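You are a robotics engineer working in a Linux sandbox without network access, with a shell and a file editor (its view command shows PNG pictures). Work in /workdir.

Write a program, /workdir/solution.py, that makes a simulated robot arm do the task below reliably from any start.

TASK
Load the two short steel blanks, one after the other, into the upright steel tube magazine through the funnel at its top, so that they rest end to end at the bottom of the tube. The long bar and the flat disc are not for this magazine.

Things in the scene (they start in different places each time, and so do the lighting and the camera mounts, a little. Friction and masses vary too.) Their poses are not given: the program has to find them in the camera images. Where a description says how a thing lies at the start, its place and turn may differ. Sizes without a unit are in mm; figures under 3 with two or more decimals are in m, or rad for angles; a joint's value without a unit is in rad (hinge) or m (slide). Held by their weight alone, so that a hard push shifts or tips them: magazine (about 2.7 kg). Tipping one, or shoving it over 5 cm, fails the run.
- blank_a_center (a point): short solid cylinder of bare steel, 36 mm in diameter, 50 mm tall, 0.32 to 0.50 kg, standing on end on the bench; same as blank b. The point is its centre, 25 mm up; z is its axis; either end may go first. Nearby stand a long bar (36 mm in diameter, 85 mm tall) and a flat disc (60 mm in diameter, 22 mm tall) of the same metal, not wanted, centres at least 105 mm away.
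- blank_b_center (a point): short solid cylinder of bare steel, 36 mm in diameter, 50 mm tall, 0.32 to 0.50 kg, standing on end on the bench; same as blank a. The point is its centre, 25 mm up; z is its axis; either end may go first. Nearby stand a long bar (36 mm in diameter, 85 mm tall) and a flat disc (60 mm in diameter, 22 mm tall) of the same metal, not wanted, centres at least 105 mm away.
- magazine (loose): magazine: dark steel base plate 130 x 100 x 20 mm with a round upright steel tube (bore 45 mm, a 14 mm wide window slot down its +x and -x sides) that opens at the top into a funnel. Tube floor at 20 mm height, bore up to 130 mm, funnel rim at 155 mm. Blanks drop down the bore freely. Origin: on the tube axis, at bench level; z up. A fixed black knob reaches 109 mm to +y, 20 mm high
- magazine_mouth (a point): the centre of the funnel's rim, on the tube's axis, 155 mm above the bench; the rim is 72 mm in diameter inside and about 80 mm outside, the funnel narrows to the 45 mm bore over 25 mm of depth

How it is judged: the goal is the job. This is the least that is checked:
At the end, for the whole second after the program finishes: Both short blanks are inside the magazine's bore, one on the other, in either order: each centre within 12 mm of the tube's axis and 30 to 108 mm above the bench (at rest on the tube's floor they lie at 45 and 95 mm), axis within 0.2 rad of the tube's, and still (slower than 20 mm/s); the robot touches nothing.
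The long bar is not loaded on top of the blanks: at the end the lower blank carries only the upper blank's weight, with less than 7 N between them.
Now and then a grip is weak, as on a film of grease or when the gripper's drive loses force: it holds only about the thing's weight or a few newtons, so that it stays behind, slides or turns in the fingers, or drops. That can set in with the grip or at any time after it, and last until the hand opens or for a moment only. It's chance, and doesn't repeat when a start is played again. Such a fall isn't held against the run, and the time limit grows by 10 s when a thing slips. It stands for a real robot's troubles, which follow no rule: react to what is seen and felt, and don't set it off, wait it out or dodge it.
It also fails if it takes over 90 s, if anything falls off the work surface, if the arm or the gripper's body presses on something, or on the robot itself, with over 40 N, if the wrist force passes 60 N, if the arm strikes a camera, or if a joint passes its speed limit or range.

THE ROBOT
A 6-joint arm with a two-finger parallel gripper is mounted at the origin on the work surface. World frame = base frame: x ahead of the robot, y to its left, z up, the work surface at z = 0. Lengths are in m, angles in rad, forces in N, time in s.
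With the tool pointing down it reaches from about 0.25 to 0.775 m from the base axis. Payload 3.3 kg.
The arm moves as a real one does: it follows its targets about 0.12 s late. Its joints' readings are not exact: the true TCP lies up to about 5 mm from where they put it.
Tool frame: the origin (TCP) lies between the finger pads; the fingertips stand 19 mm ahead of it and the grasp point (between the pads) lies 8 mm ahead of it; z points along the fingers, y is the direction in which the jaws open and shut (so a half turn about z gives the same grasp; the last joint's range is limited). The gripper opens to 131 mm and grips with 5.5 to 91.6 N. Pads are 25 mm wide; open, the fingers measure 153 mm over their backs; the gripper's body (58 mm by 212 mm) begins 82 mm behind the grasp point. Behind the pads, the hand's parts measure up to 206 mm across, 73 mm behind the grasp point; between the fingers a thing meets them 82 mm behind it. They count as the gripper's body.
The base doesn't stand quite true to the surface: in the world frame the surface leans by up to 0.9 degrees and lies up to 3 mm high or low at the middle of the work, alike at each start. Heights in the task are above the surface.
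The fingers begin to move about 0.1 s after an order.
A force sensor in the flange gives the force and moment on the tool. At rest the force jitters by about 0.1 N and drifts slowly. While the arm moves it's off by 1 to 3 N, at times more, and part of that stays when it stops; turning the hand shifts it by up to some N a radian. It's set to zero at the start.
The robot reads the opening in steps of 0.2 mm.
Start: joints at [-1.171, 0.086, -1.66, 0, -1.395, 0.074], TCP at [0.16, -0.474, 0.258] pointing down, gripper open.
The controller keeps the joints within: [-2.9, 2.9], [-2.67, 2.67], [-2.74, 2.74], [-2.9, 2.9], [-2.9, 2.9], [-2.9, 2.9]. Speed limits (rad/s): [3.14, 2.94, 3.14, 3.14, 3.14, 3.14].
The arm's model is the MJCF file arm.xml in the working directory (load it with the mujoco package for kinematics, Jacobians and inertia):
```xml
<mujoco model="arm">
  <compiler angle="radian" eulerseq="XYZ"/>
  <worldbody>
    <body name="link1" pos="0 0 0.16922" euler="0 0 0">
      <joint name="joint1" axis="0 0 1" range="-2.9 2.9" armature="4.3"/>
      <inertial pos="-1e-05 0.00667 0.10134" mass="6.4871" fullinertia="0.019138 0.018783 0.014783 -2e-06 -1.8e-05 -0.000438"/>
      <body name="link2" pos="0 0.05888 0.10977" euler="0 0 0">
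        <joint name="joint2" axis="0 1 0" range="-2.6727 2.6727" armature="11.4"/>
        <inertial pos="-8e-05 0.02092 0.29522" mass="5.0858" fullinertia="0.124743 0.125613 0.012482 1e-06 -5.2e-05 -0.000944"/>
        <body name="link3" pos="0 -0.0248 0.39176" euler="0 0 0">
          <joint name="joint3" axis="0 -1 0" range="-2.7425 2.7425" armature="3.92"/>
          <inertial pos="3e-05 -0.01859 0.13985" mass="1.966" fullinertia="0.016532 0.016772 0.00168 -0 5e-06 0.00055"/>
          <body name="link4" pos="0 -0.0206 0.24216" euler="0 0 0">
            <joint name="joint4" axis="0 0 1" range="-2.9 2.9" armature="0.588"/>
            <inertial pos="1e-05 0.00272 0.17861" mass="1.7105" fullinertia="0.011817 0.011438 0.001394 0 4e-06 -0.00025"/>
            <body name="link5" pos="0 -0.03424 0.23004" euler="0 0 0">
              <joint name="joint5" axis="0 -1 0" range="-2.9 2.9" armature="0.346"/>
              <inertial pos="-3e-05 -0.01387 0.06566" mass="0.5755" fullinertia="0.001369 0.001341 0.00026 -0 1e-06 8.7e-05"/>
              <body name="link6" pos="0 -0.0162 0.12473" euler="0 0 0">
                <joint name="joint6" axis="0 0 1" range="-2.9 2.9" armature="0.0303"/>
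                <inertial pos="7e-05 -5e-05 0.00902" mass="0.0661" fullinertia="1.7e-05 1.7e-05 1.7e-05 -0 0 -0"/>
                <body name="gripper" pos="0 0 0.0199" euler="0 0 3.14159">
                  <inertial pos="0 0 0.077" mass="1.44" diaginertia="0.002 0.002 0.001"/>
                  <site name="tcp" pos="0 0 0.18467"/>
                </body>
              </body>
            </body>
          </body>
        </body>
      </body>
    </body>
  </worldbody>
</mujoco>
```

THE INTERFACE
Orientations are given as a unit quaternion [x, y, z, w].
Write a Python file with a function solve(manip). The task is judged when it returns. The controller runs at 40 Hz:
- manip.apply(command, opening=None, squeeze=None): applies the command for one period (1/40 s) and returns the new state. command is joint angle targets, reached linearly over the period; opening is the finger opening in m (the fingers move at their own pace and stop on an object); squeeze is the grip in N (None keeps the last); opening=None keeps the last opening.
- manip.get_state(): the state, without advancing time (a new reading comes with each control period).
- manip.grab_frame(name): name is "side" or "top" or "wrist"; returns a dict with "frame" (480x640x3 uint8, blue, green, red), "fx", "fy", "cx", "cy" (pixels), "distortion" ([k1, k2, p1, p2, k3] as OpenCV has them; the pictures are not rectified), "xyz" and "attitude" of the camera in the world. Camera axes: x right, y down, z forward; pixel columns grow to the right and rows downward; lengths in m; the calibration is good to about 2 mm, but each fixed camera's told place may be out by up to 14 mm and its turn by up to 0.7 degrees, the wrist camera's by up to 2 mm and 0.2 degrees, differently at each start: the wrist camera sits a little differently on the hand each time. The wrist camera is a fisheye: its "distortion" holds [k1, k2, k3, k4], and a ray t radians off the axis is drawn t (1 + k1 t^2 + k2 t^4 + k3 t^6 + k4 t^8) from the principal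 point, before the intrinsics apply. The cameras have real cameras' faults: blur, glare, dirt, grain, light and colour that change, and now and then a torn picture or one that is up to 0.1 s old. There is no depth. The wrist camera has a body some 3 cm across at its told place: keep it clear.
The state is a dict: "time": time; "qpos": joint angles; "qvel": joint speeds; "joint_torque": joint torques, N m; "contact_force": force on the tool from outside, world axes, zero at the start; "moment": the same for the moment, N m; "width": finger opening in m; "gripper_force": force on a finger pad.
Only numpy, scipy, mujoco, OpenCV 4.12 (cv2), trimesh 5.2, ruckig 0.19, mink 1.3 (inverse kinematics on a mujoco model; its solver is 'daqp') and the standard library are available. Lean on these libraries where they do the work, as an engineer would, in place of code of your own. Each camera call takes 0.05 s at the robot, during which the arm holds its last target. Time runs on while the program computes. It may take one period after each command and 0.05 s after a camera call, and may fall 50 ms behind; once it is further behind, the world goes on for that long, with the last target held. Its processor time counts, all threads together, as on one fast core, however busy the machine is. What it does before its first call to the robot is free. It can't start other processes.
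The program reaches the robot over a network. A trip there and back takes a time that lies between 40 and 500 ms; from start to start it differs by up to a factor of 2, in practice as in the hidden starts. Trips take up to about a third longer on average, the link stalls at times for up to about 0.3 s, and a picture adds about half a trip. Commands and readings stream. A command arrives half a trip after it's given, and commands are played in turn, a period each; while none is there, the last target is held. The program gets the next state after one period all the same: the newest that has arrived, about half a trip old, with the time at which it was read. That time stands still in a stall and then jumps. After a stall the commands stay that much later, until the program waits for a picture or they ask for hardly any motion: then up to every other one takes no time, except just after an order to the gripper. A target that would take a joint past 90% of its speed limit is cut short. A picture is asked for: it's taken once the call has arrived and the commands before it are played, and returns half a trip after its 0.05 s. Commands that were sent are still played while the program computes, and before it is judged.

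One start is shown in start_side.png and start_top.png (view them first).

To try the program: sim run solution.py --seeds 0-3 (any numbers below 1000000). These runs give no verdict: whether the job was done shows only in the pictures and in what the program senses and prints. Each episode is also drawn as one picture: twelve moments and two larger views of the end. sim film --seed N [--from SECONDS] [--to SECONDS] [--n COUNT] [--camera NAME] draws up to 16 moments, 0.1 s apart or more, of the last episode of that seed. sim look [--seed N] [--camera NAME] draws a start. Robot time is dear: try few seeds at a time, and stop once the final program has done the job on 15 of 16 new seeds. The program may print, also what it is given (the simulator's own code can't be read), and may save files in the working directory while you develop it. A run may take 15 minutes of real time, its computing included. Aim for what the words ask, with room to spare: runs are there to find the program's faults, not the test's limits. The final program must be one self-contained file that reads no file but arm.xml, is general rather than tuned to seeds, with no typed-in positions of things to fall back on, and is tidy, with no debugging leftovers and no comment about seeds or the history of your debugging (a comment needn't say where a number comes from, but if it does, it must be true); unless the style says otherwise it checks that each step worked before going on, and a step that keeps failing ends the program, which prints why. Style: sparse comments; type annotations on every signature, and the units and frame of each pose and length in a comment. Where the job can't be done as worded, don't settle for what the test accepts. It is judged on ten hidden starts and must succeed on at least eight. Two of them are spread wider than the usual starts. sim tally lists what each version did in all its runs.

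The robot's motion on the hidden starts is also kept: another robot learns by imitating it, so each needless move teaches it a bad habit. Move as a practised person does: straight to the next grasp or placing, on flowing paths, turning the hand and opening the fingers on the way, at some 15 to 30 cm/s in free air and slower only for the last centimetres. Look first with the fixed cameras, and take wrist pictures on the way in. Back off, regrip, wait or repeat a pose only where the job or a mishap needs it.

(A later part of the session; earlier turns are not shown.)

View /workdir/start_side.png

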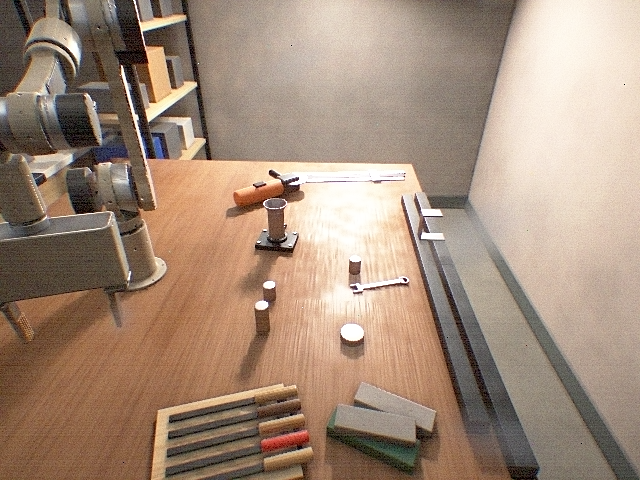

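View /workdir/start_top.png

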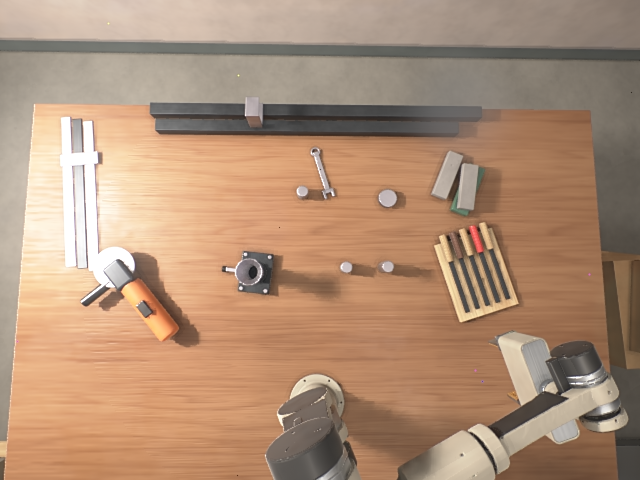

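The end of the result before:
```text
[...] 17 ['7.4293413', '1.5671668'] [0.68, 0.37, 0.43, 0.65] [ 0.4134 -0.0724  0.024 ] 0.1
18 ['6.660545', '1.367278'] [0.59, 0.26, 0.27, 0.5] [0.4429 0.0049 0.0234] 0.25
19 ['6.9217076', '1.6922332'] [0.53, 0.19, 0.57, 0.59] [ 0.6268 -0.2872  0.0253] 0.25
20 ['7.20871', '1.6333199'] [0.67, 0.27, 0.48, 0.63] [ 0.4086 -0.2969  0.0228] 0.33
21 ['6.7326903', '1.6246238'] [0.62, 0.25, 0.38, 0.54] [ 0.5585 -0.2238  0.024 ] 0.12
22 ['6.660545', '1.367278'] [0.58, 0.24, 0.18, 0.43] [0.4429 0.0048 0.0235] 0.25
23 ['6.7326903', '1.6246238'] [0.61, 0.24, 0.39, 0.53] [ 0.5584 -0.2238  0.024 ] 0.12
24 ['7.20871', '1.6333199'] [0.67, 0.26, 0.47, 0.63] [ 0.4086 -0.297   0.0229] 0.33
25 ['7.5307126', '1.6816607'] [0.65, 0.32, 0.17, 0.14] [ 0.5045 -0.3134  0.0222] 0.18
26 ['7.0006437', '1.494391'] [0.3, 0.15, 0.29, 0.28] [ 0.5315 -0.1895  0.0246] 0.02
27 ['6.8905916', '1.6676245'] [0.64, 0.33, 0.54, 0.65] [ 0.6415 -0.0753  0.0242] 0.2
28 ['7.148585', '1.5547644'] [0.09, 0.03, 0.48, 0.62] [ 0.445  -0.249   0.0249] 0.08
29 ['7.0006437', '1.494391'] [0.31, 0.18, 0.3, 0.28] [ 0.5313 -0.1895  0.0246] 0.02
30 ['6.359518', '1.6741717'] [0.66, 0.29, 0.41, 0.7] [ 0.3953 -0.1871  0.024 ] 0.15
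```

```bash
cd /workdir; sed -i '/DBG/d' solution.py; awk 'length>120' solution.py; cat solution.py | sed -n '1,60p;240,500p'
```

```bash
cd /workdir; sed -n '500,900p' solution.py
```

```text
"""Load the two short blanks into the tube magazine.

Lengths are in m, angles in rad, forces in N, and all is in the world frame unless noted.
A hand pose is [x, y, z, yaw, tilt]: the grasp point, the turn about the vertical, and the
lean about the jaws' closing axis, which stays level (tilt 0 points straight down).
"""
from __future__ import annotations

import itertools
from dataclasses import dataclass, field
from typing import Any, Callable, Iterable

import cv2
import mink
import mujoco
import numpy as np
import ruckig
from scipy.interpolate import BPoly, CubicSpline
from scipy.spatial.transform import Rotation

Array = np.ndarray
Shape = tuple[float, float]  # a cylinder's radius and length, m
Outline = tuple[Array, Array]  # points (m) and unit tangents, world frame

UP = np.array([0.0, 0.0, 1.0])
PERIOD = 0.025  # s

BLANK: Shape = (0.018, 0.050)
BAR: Shape = (0.018, 0.085)
DISC: Shape = (0.030, 0.022)
CHAMFER = 0.001  # m by which a cylinder's end face looks smaller than its radius
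RIM_HEIGHT = 0.155  # m above the bench
RIM_RADIUS = 0.039  # m, outer edge
TUBE_RADIUS = 0.027  # m, outside
PLATE = np.array([0.065, 0.050, 0.020])  # half length, half width and height, m

GRASP_AHEAD = 0.008  # m from the TCP to the grasp point, along tool z
TIP_AHEAD = 0.011  # m from the grasp point to the fingertips, along tool z
PAD_HALF = 0.0125  # m, along tool x
GRIP_DEPTH = 0.013  # m from a blank's upper end to the grasp point
OPEN = 0.064  # m between the pads on the way to a blank
RELEASE = 0.048  # m between the pads over the funnel
SQUEEZE = 35.0  # N
SPEED = 0.28  # m/s in free air
CREEP = 0.07  # m/s on arriving at a grasp or in the funnel
BUMP = 15.0  # N of sudden force that stops a move
SEEN = 0.29  # least support for a thing to count as seen by the wrist camera
TRIES = 6


class Failure(Exception):
    """The job cannot go on."""


class Setback(Exception):
    """A step did not work and is worth another try."""


# ---------------------------------------------------------------- outlines

                                         jacobian.T * weights @ offsets - amounts)
            amounts += change
        return amounts @ freedom


def widen(score: Array, pixels: int) -> Array:
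    return cv2.dilate(score, np.ones((2 * pixels + 1,) * 2, np.uint8))


def peaks(score: Array, count: int = 1) -> list[tuple[float, Array]]:
    """The best local maxima of a match, each with its shift in pixels."""
    rows, cols = np.nonzero(score >= widen(score, 6))
    order = np.argsort(-score[rows, cols])[:count]
    return [(float(score[rows[i], cols[i]]), np.array([cols[i], rows[i]]) - len(score) // 2) for i in order]


def reachable(point: Array) -> bool:
    return 0.22 < np.hypot(*point[:2]) < 0.80 and point[0] > 0


# ---------------------------------------------------------------- scene

@dataclass(eq=False)
class Blank:
    centre: Array  # m
    axis: Array = field(default_factory=UP.copy)
    fallen: bool = False
    bad_yaws: list[float] = field(default_factory=list)  # where the hand met something or saw only glare

    @property
    def standing(self) -> bool:
        return self.axis[2] > 0.7

    @property
    def crown(self) -> Array:
        """Points of the surface that face up, m."""
        if self.standing:
            return self.centre + [UP * BLANK[1] / 2 + 0.01 * level(a) for a in np.arange(4) * np.pi / 2]
        return self.centre + UP * BLANK[0] + np.outer([0.01, -0.01], self.axis)

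    def outline(self, eye: Array) -> Outline:
        return cylinder(self.centre, BLANK, eye, self.axis)


@dataclass
class Scene:
    mouth: Array  # centre of the funnel's rim, m
    yaw: float  # of the base plate's long side
    blanks: list[Blank]  # those known to be on the bench
    bar: Array  # centre, m
    disc: Array  # centre, m

    def shift(self, by: Array) -> None:
        for point in (self.mouth, self.bar, self.disc, *(b.centre for b in self.blanks)):
            point[:2] += by[:2]

    def obstacles(self, skip: Blank | None = None) -> Array:
        """Upright cylinders as rows of x, y, radius and top, in m."""
        base = Rotation.from_euler("z", self.yaw).apply(
            list(itertools.product((-0.045, 0, 0.045), (-0.03, 0.03), (0,)))) + self.mouth
        return np.array([[*self.mouth[:2], RIM_RADIUS, self.mouth[2]], [*self.bar[:2], *BAR],
                         [*self.disc[:2], *DISC], *([*p[:2], 0.025, PLATE[2]] for p in base),
                         *([*b.centre[:2], *BLANK] for b in self.blanks if b is not skip)])


def find_circles(top: View, radius: float, height: float, count: int) -> list[tuple[float, Array]]:
    """The best level circles within the arm's reach: edge support and centre."""
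    anchor = top.shifted(top.eye + top.axes[:, 2], np.zeros(2), height)
    score = top.match(circle(anchor, UP, radius, top.eye), 190)
    found = [(s, top.shifted(anchor, shift)) for s, shift in peaks(score, 6 * count)]
    return [(s, p) for s, p in found if reachable(p)][:count]


def survey(top: View, side: View, needed: float) -> Scene | None:
    """Find round tops from above, and tell them apart by their outlines from the side.

    The cameras' poses are inexact, so all side outlines share one unknown shift.
    """
    reach = 24

    def cylinders(shapes: list[Shape], count: int, taken: list[Array]) -> list[list[tuple[Array, Array]]]:
        options = []
        for score, point in find_circles(top, *shapes[0], count):
            if all(apart(point, t) > 0.06 for t in taken):
                centres = [top.shifted(point, np.zeros(2), h) - UP * h / 2 for _, h in shapes]
                options.append([(c, score + widen(side.match(cylinder(c, s, side.eye), reach), 1))
                                for c, s in zip(centres, shapes)])
        return options

    def strongest(options: list[tuple[Array, Array]]) -> list[tuple[Array, Array]]:
        return sorted(options, key=lambda option: -option[1].max())

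    def base(mouth: Array) -> tuple[float, float]:
        return max((top.match(plate(mouth, y), 3).max(), y) for y in np.arange(24) * np.pi / 24)

    mouths = strongest([(p, s + widen(side.match(tube(p, side.eye), reach), 2))
                        for s, p in find_circles(top, RIM_RADIUS, RIM_HEIGHT, 12)])[:3]
    if not mouths:
        return None
    mouth, mouth_score = strongest([(p, s + base(p)[0]) for p, s in mouths])[0]
    discs = strongest([option[0] for option in cylinders([DISC], 6, [mouth])])
    if not discs:
        return None
    disc, disc_score = discs[0]
    rods = cylinders([BLANK, BAR], 8, [mouth, disc])
    choices = [((mouth_score + disc_score + a[0][1] + b[0][1] + c[1][1]).max(), a[0][0], b[0][0], c[1][0])
               for a, b in itertools.combinations(rods, 2) for c in rods if c is not a and c is not b]
    score, first, second, bar = max(choices, key=lambda choice: choice[0], default=[0] * 4)
    if score < needed or mouth_score.max() < needed / 5.5:
        return None
    return Scene(mouth, base(mouth)[1], [Blank(first), Blank(second)], bar, disc)


def locate(view: View, outline: Callable[[Array], Outline], guess: Array, reach: int,
           rise: float) -> tuple[float, Array, float]:
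    """Search around the guess, whose height is good to about rise (m): edge support, place and turn."""
    point = guess
    for pixels in (reach, 4):
        point = view.shifted(point, peaks(view.match(outline(point), pixels))[0][1])
    motion = view.fit(outline(point), point, np.diag([0.01, 0.01, rise, 0, 0, 0.1])[[0, 1, 2, 5]])
    return float(view.match(outline(point + motion[:3]), 1).max()), point + motion[:3], motion[5]


def resting(point: Array, turns: int) -> list[Blank]:
    """The ways a fallen blank can rest on the bench at this place."""
    return [Blank(np.r_[point[:2], BLANK[1] / 2], UP, True)] + [
        Blank(np.r_[point[:2], BLANK[0]], level(a), True) for a in np.arange(turns) * np.pi / turns]


def sight_standing(view: View, guess: Array, shape: Shape) -> tuple[float, Array]:
    """Support for, and centre of, an upright blank or bar near the guessed centre."""
    def outline(centre: Array) -> Outline:
        return cylinder(centre, shape, view.eye)

    def support(centre: Array, reach: int) -> Array:
        return (view.match(outline(centre), reach) + view.match_face(centre + UP * shape[1] / 2, reach)) / 2

    rough = view.shifted(guess, peaks(support(guess, 40))[0][1])
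    centre = locate(view, outline, rough, 3, 0.002)[1]
    return float(support(centre, 1).max()), centre


def sight_lying(view: View, guess: Blank, bar: Array) -> tuple[float, Blank]:
    """Support for, and pose of, a blank on its side near the guess; none if it may be the toppled bar."""
    score, centre, turn = locate(view, lambda p: cylinder(p, BLANK, view.eye, guess.axis), guess.centre, 45, 0.002)
    blank = Blank(centre, Rotation.from_euler("z", turn).apply(guess.axis))
    if apart(centre, bar) < BAR[1] and score < locate(
            view, lambda p: cylinder(p, BAR, view.eye, blank.axis), centre, 25, 0.002)[0]:
        return 0.0, blank
    return score - 0.2 * (1 - view.greyness(blank.crown)), blank


def sight_blank(view: View, guess: Blank, scene: Scene) -> tuple[float, Blank]:
    """Support for, and pose of, the blank; a fallen one may lie any way, also on the base plate."""
    standing, *lying = resting(guess.centre, 18 if guess.fallen else 0)
    lying.sort(key=lambda b: -view.match(b.outline(view.eye), 45).max())
    by_plate = guess.fallen and apart(guess.centre, scene.mouth) < 0.1
    fits = []
    for height in (0.0, PLATE[2]) if by_plate else (0.0,):
        score, centre = sight_standing(view, standing.centre + height * UP, BLANK)
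        fits.append((score, Blank(centre)))
        fits += [sight_lying(view, Blank(b.centre + height * UP, b.axis), scene.bar) for b in lying[:3]]
    others = [scene.bar, scene.disc, *(b.centre for b in scene.blanks if b is not guess)]
    fits = [(score, b) for score, b in fits if all(apart(b.centre, other) > 0.03 for other in others)]
    return max(fits, key=lambda fit: fit[0], default=(0.0, guess))


def sight_mouth(view: View, guess: Array, yaw: float) -> tuple[float, Array]:
    """Edge support and place of the mouth. Shadows blur the plate's edges, so the rim has the last word."""
    rough = locate(view, lambda p: magazine(p, yaw, view.eye), np.r_[guess[:2], RIM_HEIGHT], 34, 0.0012)[1]
    return locate(view, lambda p: rim(p, view.eye), np.r_[rough[:2], RIM_HEIGHT], 9, 0.0012)[:2]


def find_fallen(top: View, before: View, vacated: list[Array]) -> list[Blank]:
    """Likely blanks that were not in the earlier picture, or were at a vacated place; best first."""
    for place in vacated:
        cv2.circle(before.edges, np.rint(before.project(place)[0]).astype(int).tolist(), 12, (0, 0), -1)
    reach = 260
    options = resting(top.shifted(top.eye + top.axes[:, 2], np.zeros(2), 0.0), 12)
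    news = np.array([top.match(b.outline(top.eye), reach)
                     - 0.8 * widen(before.match(b.outline(top.eye), reach), 1).clip(0) for b in options])
    found = []
    for score, shift in peaks(news.max(0), 25):
        option = options[news[:, shift[1] + reach, shift[0] + reach].argmax()]
        blank = Blank(top.shifted(option.centre, shift), option.axis, True)
        if reachable(blank.centre):
            found.append((score + 0.2 * top.greyness(blank.crown), blank))
    found.sort(key=lambda f: -f[0])
    return [blank for score, blank in found if score > 0.36]


def went_down(view: View, mouth: Array, count: int) -> bool:
    """Whether the picture shows the funnel's throat bare, or the top of count blanks below it."""
    throat, radius = mouth - 0.025 * UP, 0.0225
    points, tangents = circle(mouth + UP * (PLATE[2] + count * BLANK[1] - RIM_HEIGHT), UP,
                              BLANK[0] - CHAMFER, view.eye)
    keep = miss(points, view.eye, throat) < radius - 0.002
    outlines = [circle(throat, UP, radius, view.eye)] + [(points[keep], tangents[keep])] * int(keep.sum() > 12)
    return any(view.match(outline, 5).max() > SEEN for outline in outlines)


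# ---------------------------------------------------------------- hand and paths

@dataclass
class Grasp:
    pose: Array  # hand pose
    lean: float  # the hand's tilt at which the blank is upright
    offset: Array  # the blank's centre from the grasp point, m along the tool axes

    @property
    def hover(self) -> Array:
        """The hand pose from which the wrist camera sees the blank and the hand can run straight in."""
        back = 0.085 / np.cos(self.pose[4])
        return self.pose - np.r_[back * hand_axes(self.pose)[:, 2], 0, 0]

    def centre(self, pose: Array) -> Array:
        """The held blank's centre (m) at a hand pose."""
        return pose[:3] + hand_axes(pose) @ self.offset


def hand_axes(pose: Array) -> Array:
    """The tool frame's rotation matrix for a hand pose, or one for each of many."""
    return Rotation.from_euler("ZY", pose[..., 3:]).as_matrix() * [1, -1, -1]


def hand_points(held: Grasp | None = None) -> Array:
    """Points on the hand and on a held blank, in m from the grasp point along the tool axes."""
    back = OPEN / 2 + 0.011
    fingers = itertools.product((-PAD_HALF, PAD_HALF), (-back, -OPEN / 2, OPEN / 2, back), (TIP_AHEAD, -0.03))
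    body = itertools.product((-0.029, 0.029), np.linspace(-0.106, 0.106, 7), (-0.073, -0.11, -0.15))
    wrist = itertools.product((-0.045, 0.045), (-0.03, 0.03), (-0.19, -0.24, -0.29))
    camera = itertools.product((0.06, 0.1), (-0.01, 0.035), (-0.15, -0.19))
    points = np.array([*fingers, *body, *wrist, *camera])
    if held is None:
        return points
    end = np.array([BLANK[0] * level(a) - UP * BLANK[1] / 2 for a in np.arange(8) * np.pi / 4])
    return np.vstack([points, held.offset + end @ hand_axes(np.array([0, 0, 0, 0, held.lean]))])


def clearance(poses: Array, points: Array, obstacles: Array) -> Array:
    """For each hand pose, the least distance (m) from the hand's points to an obstacle."""
    world = (poses[:, None, :3] + points @ hand_axes(poses).transpose(0, 2, 1))[:, :, None]
    beside = np.linalg.norm(world[..., :2] - obstacles[:, :2], axis=-1) - obstacles[:, 2]
    return np.maximum(beside, world[..., 2] - obstacles[:, 3]).min(axis=(1, 2))


def grasp_at(blank: Blank, yaw: float, tilt: float) -> Grasp:
    """Take the blank near one end, so that the other sticks out ahead of the fingers."""
    inset = BLANK[1] / 2 - GRIP_DEPTH
    if blank.standing:
        point, lean = blank.centre + inset * UP, tilt
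    else:
        yaw += (bearing(blank.axis) - yaw + np.pi / 2) % np.pi - np.pi / 2
        point = blank.centre + np.sign(tilt) * inset * level(yaw) + 0.006 * UP
        lean = tilt - np.sign(tilt) * np.pi / 2
    pose = np.r_[point, yaw, tilt]
    return Grasp(pose, lean, (blank.centre - point) @ hand_axes(pose))


def drop_pose(held: Grasp, mouth: Array, yaw: float) -> Array:
    """The hand pose with the blank upright in the funnel and the fingertips just over the rim."""
```

```text
    """The hand pose with the blank upright in the funnel and the fingertips just over the rim."""
    pose = np.r_[mouth, yaw, held.lean]
    pose[:2] -= (hand_axes(pose) @ held.offset)[:2]
    return raised(pose, 0.005 + TIP_AHEAD * np.cos(held.lean) + PAD_HALF * abs(np.sin(held.lean)))


def raised(pose: Array, height: float) -> Array:
    return pose + [0, 0, height, 0, 0]


def curve(*controls: Array) -> Array:
    """Hand poses along the Bezier curve with these control poses."""
    return BPoly(np.array(controls)[:, None], [0, 1])(np.linspace(0, 1, 6 * len(controls) + 1))


def arch(start: Array, end: Array, points: Array, obstacles: Array, rise: float, fall: float) -> Array:
    """The shortest flowing path that clears the obstacles; rise and fall (m) set its least bow."""
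    at_start, at_end = clearance(np.array([start, end]), points, obstacles)
    paths = [curve(start, raised(start, rise + a), raised(end, fall + b), end)
             for a in (0, 0.04, 0.08, 0.14, 0.22, 0.32) for b in (0, 0.04, 0.09, 0.17)]
    paths.sort(key=lambda p: np.linalg.norm(np.diff(p[:, :3], axis=0), axis=1).sum())

    def spare(path: Array) -> float:
        margin = np.minimum(at_start + 0.3 * np.linalg.norm(path[:, :3] - start[:3], axis=1),
                            at_end + 0.3 * np.linalg.norm(path[:, :3] - end[:3], axis=1))
        return (clearance(path, points, obstacles) - margin.clip(max=0.028)).min()

    for path in paths:
        if spare(path) > -0.003:
            return path
    return max(paths, key=spare)


def dive(start: Array, above: Array, end: Array) -> Array:
    """A path that lines up early and then runs along the line from above to end."""
    return curve(start, above, (above + end) / 2, (above + end) / 2, end)


def timing(path: Array, joints: Array, creep: bool) -> Array:
    """When each pose is passed (s) at cruising speed, slowed in bends and for the last centimetres."""
    steps = np.diff(path[:, :3], axis=0)
    lengths = np.linalg.norm(steps, axis=1) + 1e-6
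    along = np.cumsum(lengths) - lengths / 2
    bend = np.linalg.norm(np.gradient(unit(steps), along, axis=0), axis=1)
    limit = np.sqrt(1.0 / (bend + 1e-6)).clip(CREEP, SPEED)
    if creep:
        limit[along > lengths.sum() - 0.018] = CREEP
    speed = np.sqrt(limit**2 + 1.4 * np.abs(along - along[:, None])).min(1)
    spans = np.hypot(lengths / speed, np.abs(np.diff(joints, axis=0)).max(1) / 2.0)
    return np.r_[0, np.cumsum(spans)]


# ---------------------------------------------------------------- arm

class Arm:
    def __init__(self, manip: Any) -> None:
        self.kinematics = mink.Configuration(mujoco.MjModel.from_xml_path("arm.xml"))
        self.task = mink.FrameTask("tcp", "site", position_cost=1.0, orientation_cost=0.3)
        self.manip = manip
        self.states = [manip.get_state()]
        self.joints = np.array(self.state["qpos"])  # last target
        self.pose = self.measured()  # hand pose of the last target

    @property
    def state(self) -> dict[str, Any]:
        return self.states[-1]

    def measured(self, age: int = 0) -> Array:
        """The hand pose by the joint readings of so many periods ago."""
        self.kinematics.update(np.array(self.states[-1 - age]["qpos"]))
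        tcp = self.kinematics.get_transform_frame_to_world("tcp", "site").as_matrix()
        return np.r_[tcp[:3, 3] + GRASP_AHEAD * tcp[:3, 2], bearing(tcp[:, 0]), -np.arcsin(tcp[2, 0])]

    def force(self) -> Array:
        return np.mean([s["contact_force"] for s in self.states[-3:]], 0)

    def bumped(self) -> bool:
        """Whether the force, other than downwards, has risen sharply within the last second."""
        change = self.force() - np.median([s["contact_force"] for s in self.states[-40:]], 0)
        return bool(np.hypot(np.linalg.norm(change[:2]), max(change[2], 0)) > BUMP)

    def holding(self) -> bool:
        return abs(self.state["width"] - 2 * BLANK[0]) < 0.005

    def joints_along(self, path: Array) -> Array | None:
        """Joint angles for a path from the present pose, if within range and off the wrist singularity."""
        self.kinematics.update(self.joints)
        limits = self.kinematics.model.jnt_range[:, 1] - 0.08
        joints = [self.joints]
        for pose, axes in zip(path[1:], hand_axes(path[1:])):
            self.task.set_target(mink.SE3.from_rotation_and_translation(
                mink.SO3.from_matrix(axes), pose[:3] - GRASP_AHEAD * axes[:, 2]))
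            for _ in range(12):
                step = mink.solve_ik(self.kinematics, [self.task], 1.0, "daqp", damping=1e-6, limits=[])
                self.kinematics.integrate_inplace(step, 1.0)
                if np.abs(step).max() < 3e-3:
                    break
            q = self.kinematics.q
            if np.abs(step).max() >= 3e-3 or (np.abs(q) > limits).any() or not -2.4 < q[4] < -0.3:
                return None
            joints.append(q)
        return np.array(joints)

    def send(self, joints: Array, opening: float | None = None) -> None:
        self.joints = joints
        self.states.append(self.manip.apply(joints, opening, SQUEEZE))

    def hold(self, seconds: float, opening: float | None = None,
             until: Callable[[], bool] = lambda: False) -> bool:
        for _ in range(round(seconds / PERIOD)):
            self.send(self.joints, opening)
            if until():
                return True
        return False

    def follow(self, path: Array, creep: bool = False, opening: float | None = None,
               unless: Callable[[], bool] = lambda: False) -> bool:
        """Run the path; brake along it and return False once the condition holds.

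        After a bump the hand backs off the way it came.
        """
        joints = self.joints_along(path)
        if joints is None:
            raise Setback(f"the arm cannot reach {path[-1, :3].round(3)}")
        knots = timing(path, joints, creep)
        spline = CubicSpline(knots, np.c_[joints, path])
        clock, request, step = ruckig.Ruckig(1, PERIOD), ruckig.InputParameter(1), ruckig.OutputParameter(1)
        request.current_position, request.target_position = [0.0], [knots[-1]]
        request.max_velocity, request.max_acceleration, request.max_jerk = [1.0], [4.0], [25.0]
        running, stopped, bumped = True, False, False
        while running:
            running = clock.update(request, step) == ruckig.Result.Working
            step.pass_to_input(request)
            progress = np.clip(step.new_position[0], 0, knots[-1])
            target, self.pose = np.split(spline(progress), [6])
            self.send(target, opening if progress > 0.1 else None)
            if stopped or bumped:
                continue
            if progress > 0.25 and self.bumped():
                request.target_position, request.max_acceleration = [max(progress - 0.7, 0.0)], [8.0]
                request.max_jerk, running, bumped = [80.0], True, True
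            elif unless():
                request.control_interface, stopped = ruckig.ControlInterface.Velocity, True
        if bumped:
            raise Setback("the hand bumped into something")
        return not stopped

    def close(self) -> None:
        """Shut the fingers until they grip something or meet."""
        self.hold(1.5, 0.0, lambda: self.state["width"] < 0.02 or self.state["gripper_force"] > 0.7 * SQUEEZE)

    def open(self, opening: float) -> None:
        if not self.hold(1.5, opening, lambda: self.state["width"] > opening - 0.003):
            raise Failure("the fingers do not open")

    def look(self, camera: str) -> View:
        return View(self.manip.grab_frame(camera))


# ---------------------------------------------------------------- the job

class Loader:
    def __init__(self, manip: Any) -> None:
        self.arm = Arm(manip)
        self.home = self.arm.pose
        for needed in (6.2, 6.0, 5.7, 5.4, 5.2):
            self.first_top = self.arm.look("top")
            scene = survey(self.first_top, self.arm.look("side"), needed)
            if scene:
                break
        else:
            raise Failure("the fixed cameras do not show the magazine and the four parts")
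        self.scene = scene
        self.vacated = [b.crown.mean(0) for b in scene.blanks]  # as the top camera has them, m
        self.top_error = np.zeros(3)  # wrist camera's places minus top camera's, m
        self.proven: Array | None = None  # hand pose at which the funnel was last measured
        self.held: Grasp | None = None
        self.ruled_out: list[Array] = []  # places where the wrist camera found no blank, m
        self.fell_at_funnel: Grasp | None = None
        self.loaded = 0

    def run(self) -> None:
        setbacks = 0
        while self.loaded < 2:
            try:
                self.load_one()
                self.loaded, setbacks = self.loaded + 1, 0
                print(f"blank {self.loaded} is loaded")
            except Setback as setback:
                print(setback)
                self.proven, setbacks = None, setbacks + 1
                if setbacks == TRIES:
                    raise Failure(f"blank {self.loaded + 1} failed {TRIES} times") from setback
        self.arm.follow(curve(self.arm.pose, raised(self.arm.pose, 0.05)))

    def load_one(self) -> None:
        scene = self.scene
        if self.held is None:
            missing = self.loaded + len(scene.blanks) < 2
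            if missing and not self.search():
                if self.fell_at_funnel is None:
                    raise Failure("a blank is nowhere to be seen within reach")
                self.enter_funnel(self.fell_at_funnel)
                self.fell_at_funnel = None
                self.feel_funnel()
                return
            self.pick(min(scene.blanks, key=lambda b: (not b.fallen, apart(b.centre, self.arm.pose))))
        self.deliver(self.held)

    def easy_yaw(self, place: Array) -> float:
        """The yaw that the hand has at this place if only the base turns."""
        return self.arm.pose[3] + bearing(place) - bearing(self.arm.pose)

    def travel(self, end: Array, fall: float = 0.01) -> Array:
        start, points, obstacles = self.arm.pose, hand_points(self.held), self.scene.obstacles()
        cramped = clearance(start[None], points, obstacles)[0] < 0.02 or start[2] < 0.1
        return arch(start, end, points, obstacles, 0.14 if self.held and start[2] < 0.1 else 0.06 * cramped, fall)

    def grasps(self, blank: Blank) -> Iterable[Grasp]:
        """Grasps with room for the hand all the way in, the least awkward first."""
        easy = self.easy_yaw(blank.centre)
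        if blank.standing:
            ways = itertools.product(np.linspace(-np.pi, np.pi, 25), (0.0, -0.5, 0.5) if blank.fallen else (0.0,))
        else:
            ways = itertools.product((-np.pi, 0, np.pi), (-0.8, -0.6, -0.35, 0.35, 0.6))
        points, obstacles = hand_points(), self.scene.obstacles(blank)
        wanted = 0.02 if blank.standing else 0.012
        options = []
        for turn, tilt in ways:
            grasp = grasp_at(blank, easy + turn, tilt)
            room = clearance(np.linspace(grasp.hover, grasp.pose, 4), points, obstacles).min()
            if room > 0:
                cost = abs(grasp.pose[3] - easy) + 200 * max(wanted - room, 0) + 4 * abs(grasp.lean) + 3 * abs(tilt)
                options.append((cost + 3 * sum(np.cos(grasp.pose[3] - y) ** 2 for y in blank.bad_yaws), grasp))
        return (grasp for _, grasp in sorted(options, key=lambda option: option[0]))

    def approach(self, blank: Blank) -> Grasp | None:
        for grasp in self.grasps(blank):
            path = self.travel(grasp.hover)
            if self.arm.joints_along(np.vstack([path, grasp.pose])) is not None:
                self.arm.follow(path, opening=OPEN)
                self.arm.hold(0.15)
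                return grasp
        return None

    def give_up_on(self, blank: Blank, why: str) -> Setback:
        self.scene.blanks.remove(blank)
        self.ruled_out.append(blank.centre)
        return Setback(f"{why} near {blank.centre.round(3)}")

    def sight(self, blank: Blank) -> Blank | None:
        for _ in range(3):
            view = self.arm.look("wrist")
            score, seen = sight_blank(view, blank, self.scene)
            as_bar, bar = sight_standing(view, np.r_[blank.centre[:2], BAR[1] / 2], BAR)
            if not blank.fallen and as_bar > max(score, 0.4):
                blank.centre[:2], self.scene.bar = self.scene.bar[:2], bar
                raise Setback("that is the long bar")
            if score > SEEN:
                return seen
        return None

    def aim(self, blank: Blank) -> Grasp:
        """Bring the open hand over the blank and measure it with the wrist camera."""
        for _ in range(3):
            planned = self.approach(blank)
            if planned is None:
                raise self.give_up_on(blank, "no room for the hand")
            seen = self.sight(blank)
            if seen is None and blank.fallen:
                break
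            if seen is None:
                blank.bad_yaws.append(planned.pose[3])
                continue
            if not self.top_error.any() and not blank.fallen:
                self.top_error = (seen.centre - blank.centre) * [1, 1, 0]
                self.scene.shift(self.top_error)
            as_expected = abs(seen.axis @ blank.axis) > 0.9
            blank.centre, blank.axis = seen.centre, seen.axis
            grasp = grasp_at(blank, *planned.pose[3:])
            way_in = dive(self.arm.pose, grasp.hover, grasp.pose)
            if as_expected and clearance(way_in, hand_points(), self.scene.obstacles(blank)).min() > 0:
                return grasp
        raise self.give_up_on(blank, "no blank in view and free to be taken")

    def pick(self, blank: Blank) -> None:
        arm = self.arm
        grasp = self.aim(blank)
        try:
            arm.follow(dive(arm.pose, grasp.hover, grasp.pose), creep=True)
        except Setback:
            blank.fallen = True
            blank.bad_yaws.append(grasp.pose[3])
            raise
        arm.close()
        if arm.holding() and arm.state["gripper_force"] > 0.7 * SQUEEZE:
            self.scene.blanks.remove(blank)
            self.held = grasp
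            return
        weak, blank.fallen = arm.holding(), True
        arm.open(OPEN)
        arm.follow(curve(arm.pose, grasp.hover))
        raise Setback("the grip is weak") if weak else self.give_up_on(blank, "nothing of a blank's width")

    def enter_funnel(self, held: Grasp, unless: Callable[[], bool] = lambda: False) -> bool:
        """Move to the drop pose, with a picture on the way in unless the last one still holds."""
        arm, scene = self.arm, self.scene
        if self.proven is not None and abs(self.proven[4] - held.lean) < 0.01:
            drop = drop_pose(held, scene.mouth, self.proven[3])
            entry = raised(drop, 0.045)
            path = np.vstack([self.travel(entry, 0.06), curve(entry, drop)[1:]])
            if arm.joints_along(path) is not None:
                return arm.follow(path, creep=True, unless=unless)
        for turn in sorted(np.linspace(-np.pi, np.pi, 13), key=abs):
            drop = drop_pose(held, scene.mouth, self.easy_yaw(scene.mouth) + turn)
            # Short of the funnel, the blank hides little of the rim and cannot fall across it.
            sideways = level(drop[3] + np.pi / 2)
            short = np.copysign(0.058, sideways @ (arm.pose - drop)[:3]) * sideways - 0.015 * level(drop[3])
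            hover = raised(drop, 0.058) + np.r_[short, 0, 0]
            path = self.travel(hover)
            if arm.joints_along(np.vstack([path, drop])) is not None:
                break
        else:
            raise Failure("the hand cannot bring the blank upright to the funnel")
        if not arm.follow(path, unless=unless) or arm.hold(0.15, until=unless):
            return False
        self.measure_mouth()
        drop = drop_pose(held, scene.mouth, drop[3])
        return arm.follow(dive(arm.pose, raised(drop, 0.058), drop), creep=True, unless=unless)

    def measure_mouth(self) -> None:
        sightings = []
        for needed in (0.38, 0.33, SEEN, SEEN, SEEN):
            sightings.append(sight_mouth(self.arm.look("wrist"), self.scene.mouth, self.scene.yaw))
            score, mouth = max(sightings, key=lambda sighting: sighting[0])
            if score > needed:
                self.scene.mouth, self.proven = mouth, self.arm.pose
                return
        raise Failure("the wrist camera does not show the funnel")

    def deliver(self, held: Grasp) -> None:
        arm, scene = self.arm, self.scene
        fell_from: list[Array] = []

        def slipped() -> bool:
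            if not fell_from and not arm.holding():
                fell_from.append(held.centre(arm.measured(3)))
            return bool(fell_from)

        arrived = self.enter_funnel(held, slipped)
        self.held, self.ruled_out = None, []
        if not arrived:
            place = fell_from[0]
            distance = apart(place, scene.mouth)
            if distance > 0.013:
                self.fell_at_funnel = held if distance < 0.08 else None
                if distance > 0.05:
                    scene.blanks.append(resting(place, 0)[0])
                raise Setback(f"the blank slipped out near {place.round(3)}")
            print("the blank slipped out into the funnel")
            arm.follow(curve(arm.pose, drop_pose(held, scene.mouth, arm.pose[3])), creep=True, opening=RELEASE)
        arm.open(RELEASE)
        if not went_down(arm.look("wrist"), scene.mouth, self.loaded + 1):
            self.feel_funnel()

    def feel_funnel(self) -> None:
        """Close the fingers over the rim: a lodged blank stops them, and the pinch may free it."""
        for _ in range(3):
            self.arm.close()
            if self.arm.state["width"] < 0.02:
                return
            self.arm.open(RELEASE)
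        raise Failure("a blank is lodged in the funnel")

    def search(self) -> bool:
        """Clear the top camera's view and look for a blank that has gone astray."""
        arm, scene = self.arm, self.scene
        if apart(arm.pose, self.home) > 0.01:
            arm.follow(self.travel(self.home), opening=OPEN)
        known = [scene.bar, scene.disc, scene.mouth, *(b.centre for b in scene.blanks)]
        for _ in range(2):
            for blank in find_fallen(arm.look("top"), self.first_top, self.vacated):
                blank.centre += self.top_error
                if (all(apart(blank.centre, k) > 0.03 for k in known) and apart(blank.centre, self.home) > 0.22
                        and sum(apart(blank.centre, k) < 0.02 for k in self.ruled_out) < 2):
                    scene.blanks.append(blank)
                    return True
        return False


def solve(manip: Any) -> None:
    cv2.setNumThreads(1)
    try:
        Loader(manip).run()
    except (Failure, Setback) as failure:
        print(f"stopped: {failure}")
```

```bash
cd /workdir; python - <<'E'
s=open('solution.py').read()
def rep(a,b):
    global s
    assert s.count(a)==1,(s.count(a),a)
    s=s.replace(a,b)
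rep("self.manip.apply(joints, opening, SQUEEZE)","self.manip.apply(joints, opening, None if opening is None else SQUEEZE)")
rep("            self.held = grasp\n","            self.held, self.fell_at_funnel = grasp, None\n")
rep("                self.enter_funnel(self.fell_at_funnel)\n",'                print("the blank is not on the bench, so it is taken to have fallen into the funnel")\n                self.enter_funnel(self.fell_at_funnel)\n')
rep("self.fell_at_funnel: Grasp | None = None\n","self.fell_at_funnel: Grasp | None = None  # grasp of a missing blank that slipped close to the funnel\n")
rep("from typing import Any, Callable, Iterable","from typing import Any, Callable")
rep("-> Iterable[Grasp]","-> list[Grasp]")
rep("return (grasp for _, grasp in sorted(options, key=lambda option: option[0]))","return [grasp for _, grasp in sorted(options, key=lambda option: option[0])]")
rep("    The cameras' poses are inexact, so all side outlines share one unknown shift.\n","    The cameras' poses are inexact, so all side outlines share one unknown shift. The scene\n    counts as found if the edge support, summed over all outlines, reaches the needed value.\n")
rep("    reach = 24\n","    reach = 24  # pixels\n"); rep("    reach = 260\n","    reach = 260  # pixels\n")
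rep("axis: Array = field(default_factory=UP.copy)\n    fallen: bool = False\n","axis: Array = field(default_factory=UP.copy)  # unit vector\n    fallen: bool = False  # whether it may have left its first place or stance\n")
rep("self.home = self.arm.pose\n","self.home = self.arm.pose  # hand pose that leaves the fixed cameras' view free\n")
rep("Lengths are in m, angles in rad, forces in N, and all is in the world frame unless noted.","Points and lengths are in m, angles in rad, forces in N, all in the world frame unless noted.")
rep("Search around the guess, whose height is good to about rise (m): edge support, place and turn.","Search reach pixels around a guess whose height is good to about rise (m): support, place and turn.")
open('solution.py','w').write(s)
E
awk 'length>120' solution.py; sim run solution.py --seeds 100-107
cat > dev/end.py <<'E'
import sys,glob,cv2,numpy as np,os
ims=[]
for s in range(int(sys.argv[1]),int(sys.argv[2])+1):
    f=max(glob.glob(f'pics/film_*_{s}.png'),key=os.path.getmtime); m=cv2.imread(f)
    im=np.vstack([cv2.resize(m[820:960,180:420],(480,280),interpolation=cv2.INTER_CUBIC),cv2.resize(m[790:1000,740:1100],(480,280))])
    cv2.putText(im,str(s),(5,25),0,.9,(0,255,0),2); ims.append(im)
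cv2.imwrite('m.png',np.vstack([np.hstack(ims[i:i+4]) for i in range(0,len(ims),4)]))
E
python dev/end.py 100 107
```

View /workdir/m.png

```text
seed 100: ran (20.29 s, 0.08 s of it while the program computed)
  peaks (forces smoothed over 0.04 s; joint_speed as a share of its limit): {'wrist_N': 6.74, 'joint_speed': 0.2}
  printed:
    blank 1 is loaded
    blank 2 is loaded
seed 101: ran (19.17 s, 0.09 s of it while the program computed)
  peaks (forces smoothed over 0.04 s; joint_speed as a share of its limit): {'wrist_N': 7.11, 'joint_speed': 0.26}
  printed:
    blank 1 is loaded
    blank 2 is loaded
seed 102: ran (18.9 s, 0.08 s of it while the program computed)
  peaks (forces smoothed over 0.04 s; joint_speed as a share of its limit): {'wrist_N': 6.0, 'joint_speed': 0.2}
  printed:
    blank 1 is loaded
    blank 2 is loaded
seed 103: ran (16.86 s, 0.1 s of it while the program computed)
  peaks (forces smoothed over 0.04 s; joint_speed as a share of its limit): {'wrist_N': 5.89, 'joint_speed': 0.21}
  printed:
    blank 1 is loaded
    blank 2 is loaded
seed 104: ran (18.52 s, 0.09 s of it while the program computed)
  peaks (forces smoothed over 0.04 s; joint_speed as a share of its limit): {'wrist_N': 6.96, 'joint_speed': 0.24}
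  printed:
    blank 1 is loaded
    blank 2 is loaded
seed 105: ran (20.16 s)
  peaks (forces smoothed over 0.04 s; joint_speed as a share of its limit): {'wrist_N': 7.0, 'joint_speed': 0.2}
  printed:
    blank 1 is loaded
    blank 2 is loaded
seed 106: ran (18.18 s, 0.12 s of it while the program computed)
  peaks (forces smoothed over 0.04 s; joint_speed as a share of its limit): {'wrist_N': 7.22, 'joint_speed': 0.17}
  printed:
    blank 1 is loaded
    blank 2 is loaded
seed 107: ran (18.82 s, 0.14 s of it while the program computed)
  peaks (forces smoothed over 0.04 s; joint_speed as a share of its limit): {'wrist_N': 7.32, 'joint_speed': 0.18}
  printed:
    blank 1 is loaded
    blank 2 is loaded
seed 100 drawn, picture: /workdir/pics/film_55_100.png
seed 101 drawn, picture: /workdir/pics/film_55_101.png
seed 102 drawn, picture: /workdir/pics/film_55_102.png
seed 103 drawn, picture: /workdir/pics/film_55_103.png
seed 104 drawn, picture: /workdir/pics/film_55_104.png
seed 105 drawn, picture: /workdir/pics/film_55_105.png
seed 106 drawn, picture: /workdir/pics/film_55_106.png
seed 107 drawn, picture: /workdir/pics/film_55_107.png
8 run
```

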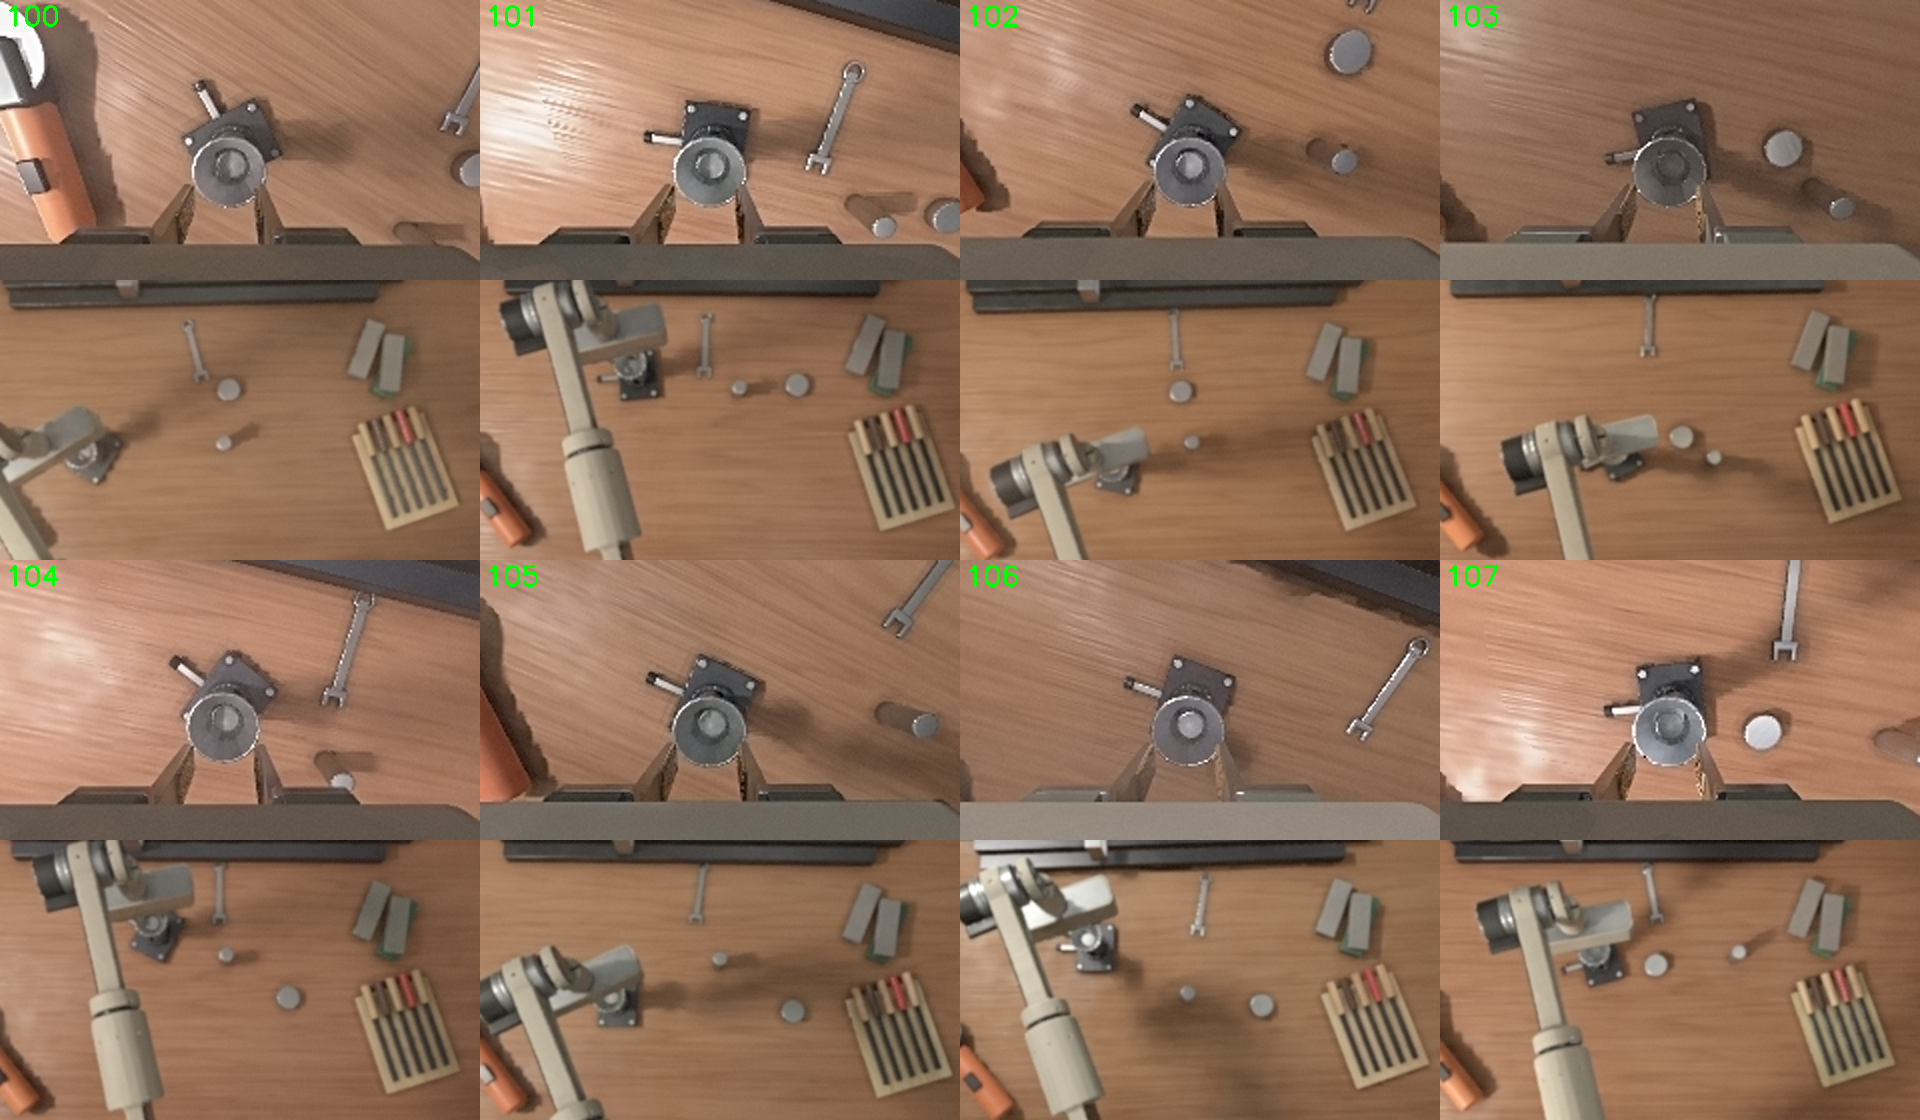

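```bash
cd /workdir; cat > dev/wide.py <<'E'
import sys,pickle,numpy as np,io,contextlib
sys.path.insert(0,'.')
import solution as S
from solution import *
s0=pickle.load(open('data/cap0.pkl','rb'))['s0']; rng=np.random.default_rng(1)
class M:
    def __init__(s): s.s=dict(s0); s.Q=[]; s.C=[]
    def get_state(s): return s.s
    def apply(s,q,o=None,f=None):
        st=dict(s.s); st['qpos']=q; s.Q.append(q)
        if o is not None: st['width']=max(o,.035); st['gripper_force']=35.*(o==0)
        s.s=st; L=s.L; sc=L.scene; ob=sc.obstacles()[:9]
        s.C.append((clearance(L.arm.pose[None],hand_points()[16:],ob)[0],clearance(L.arm.pose[None],hand_points(L.held),ob[1:2])[0],*L.arm.pose))
        return st
S.Arm.look=lambda s,c:None; S.went_down=lambda *a:True
S.Loader.sight=lambda s,b:Blank(b.centre+np.r_[rng.normal(0,.003,2),0])
S.sight_mouth=lambda v,g,y:(1,g+np.r_[rng.normal(0,.003,2),-.002])
R=[]
for t in range(80):
    while True:
        m=np.r_[rng.uniform(.3,.7),rng.uniform(.03,.4),.155]; P=np.c_[rng.uniform(.27,.73,4),rng.uniform(-.42,.15,4)]
        d=np.linalg.norm(P[:,None]-P,axis=2)+np.eye(4)
        if d.min()>.105 and np.linalg.norm(P-m[:2],axis=1).min()>.105 and np.linalg.norm(P,axis=1).max()<.775 and np.hypot(*m[:2])<.775: break
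    sc=Scene(m,rng.uniform(-.8,.8),[Blank(np.r_[p,.025]) for p in P[:2]],np.r_[P[2],.0425],np.r_[P[3],.011]); S.survey=lambda *a:sc
    mm=M(); L=Loader(mm); mm.L=L
    with contextlib.redirect_stdout(io.StringIO()) as o:
        try: L.run()
        except Exception as e: print('EXC',repr(e))
    C=np.array(mm.C); Q=np.array(mm.Q); v=np.linalg.norm(np.diff(C[:,2:5],axis=0),axis=1)*40
    R.append([C[:,0].min(),C[:,1].min(),len(Q)/40,np.abs(np.diff(Q,axis=0)).max()*40,np.abs(np.diff(Q,2,axis=0)).max()*1600,v.max(),C[:,4].max()])
    if o.getvalue().count('\n')!=2: print(t,m,P,o.getvalue())
R=np.array(R); print('bodyclear barclear T qd qdd v zmax'); print(R.min(0).round(3),R.max(0).round(3),sep='\n')
E
python dev/wide.py
```

```text
bodyclear barclear T qd qdd v zmax
[ 0.015  0.024 11.625  0.516  2.074  0.271  0.249]
[ 0.089  0.258 16.525  1.508  8.41   0.283  0.321]
```

```bash
cd /workdir; sim run solution.py --seeds 108-115 | grep -v drawn; python dev/end.py 108 115; sim tally | tail -25
```

View /workdir/m.png

```text
seed 108: ran (17.84 s, 0.09 s of it while the program computed)
  peaks (forces smoothed over 0.04 s; joint_speed as a share of its limit): {'wrist_N': 7.12, 'joint_speed': 0.16}
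  printed:
    blank 1 is loaded
    blank 2 is loaded
seed 109: ran (18.81 s, 0.09 s of it while the program computed)
  peaks (forces smoothed over 0.04 s; joint_speed as a share of its limit): {'wrist_N': 7.31, 'joint_speed': 0.19}
  printed:
    blank 1 is loaded
    blank 2 is loaded
seed 110: ran (18.91 s, 0.16 s of it while the program computed)
  peaks (forces smoothed over 0.04 s; joint_speed as a share of its limit): {'wrist_N': 7.4, 'joint_speed': 0.18}
  printed:
    blank 1 is loaded
    blank 2 is loaded
seed 111: ran (18.59 s, 0.08 s of it while the program computed)
  peaks (forces smoothed over 0.04 s; joint_speed as a share of its limit): {'wrist_N': 6.39, 'joint_speed': 0.22}
  printed:
    blank 1 is loaded
    blank 2 is loaded
seed 112: ran (18.36 s, 0.09 s of it while the program computed)
  peaks (forces smoothed over 0.04 s; joint_speed as a share of its limit): {'wrist_N': 6.48, 'joint_speed': 0.19}
  printed:
    blank 1 is loaded
    blank 2 is loaded
seed 113: ran (17.94 s, 0.09 s of it while the program computed)
  peaks (forces smoothed over 0.04 s; joint_speed as a share of its limit): {'wrist_N': 6.98, 'joint_speed': 0.18}
  printed:
    blank 1 is loaded
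    blank 2 is loaded
seed 114: ran (17.76 s, 0.09 s of it while the program computed)
  peaks (forces smoothed over 0.04 s; joint_speed as a share of its limit): {'wrist_N': 7.14, 'joint_speed': 0.19}
  printed:
    blank 1 is loaded
    blank 2 is loaded
seed 115: ran (17.57 s, 0.08 s of it while the program computed)
  peaks (forces smoothed over 0.04 s; joint_speed as a share of its limit): {'wrist_N': 6.9, 'joint_speed': 0.19}
  printed:
    blank 1 is loaded
    blank 2 is loaded
8 run
versions 1-1: 2 runs
version 2, dev/cap.py: 14 runs, on seeds 2-15; peak wrist force 0 N, highest fall 0 mm
version 3, dev/try.py: 2 runs, on seeds 0-1; peak wrist force 9 N, highest fall 79 mm
version 4, dev/try.py: 4 runs, on seeds 2-5; peak wrist force 8 N, highest fall 99 mm
version 5, dev/try.py: 8 runs, on seeds 6-13; peak wrist force 8 N, highest fall 91 mm
version 6, dev/try.py: 4 runs, on seeds 14-17; peak wrist force 26 N, highest fall 89 mm
version 7, dev/try.py: 4 runs, on seeds 18-21; peak wrist force 7 N, highest fall 78 mm
version 8, dev/try.py: 3 runs, on seeds 18-20; peak wrist force 8 N, highest fall 95 mm
version 9, dev/try.py: 3 runs, on seeds 22-24; peak wrist force 60 N, highest fall 148 mm
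version 10, dev/try.py: 1 runs, on seeds 25; peak wrist force 10 N, highest fall 78 mm
version 11, dev/try.py: 1 runs, on seeds 23; peak wrist force 7 N, highest fall 70 mm
version 12, dev/try.py: 1 runs, on seeds 26; peak wrist force 7 N, highest fall 72 mm
version 13, solution.py as it stands: 16 runs, on seeds 100-115; peak wrist force 7 N, highest fall 91 mm
```

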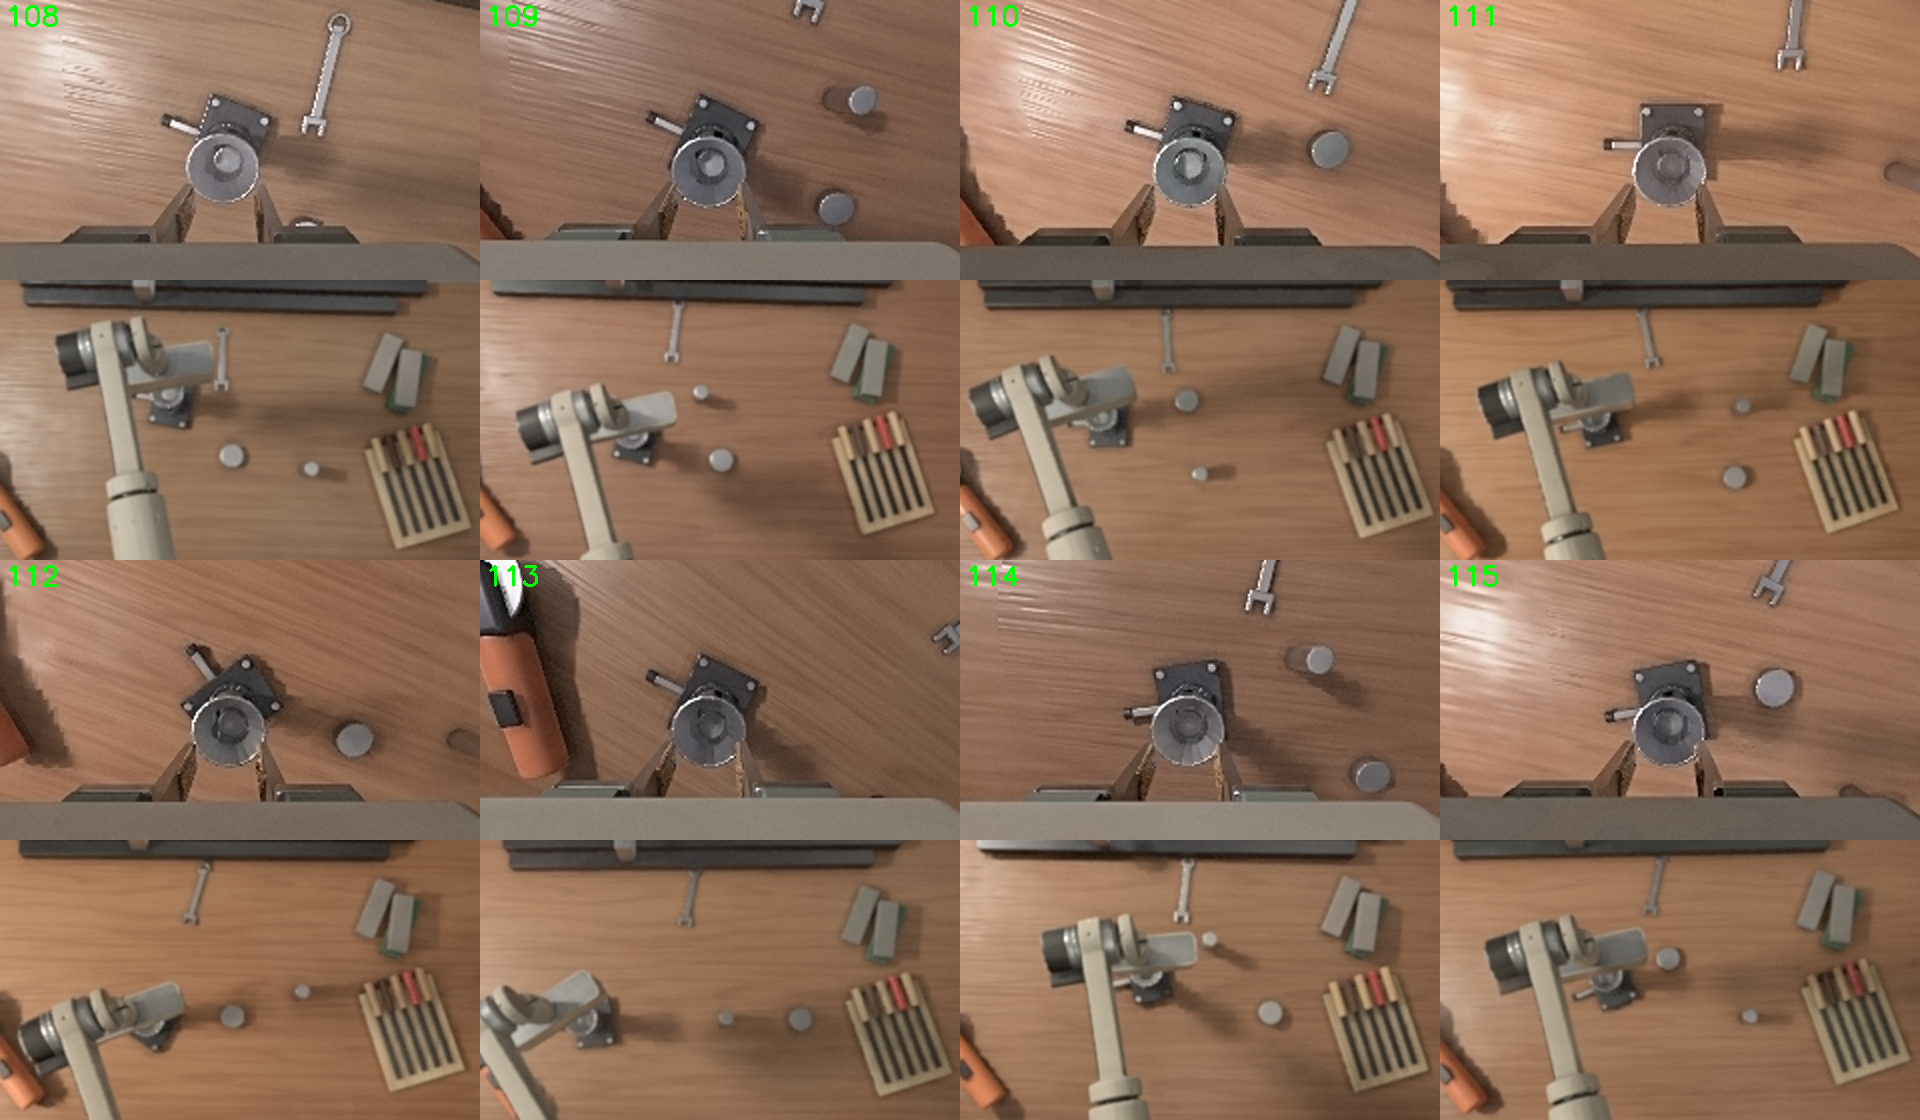

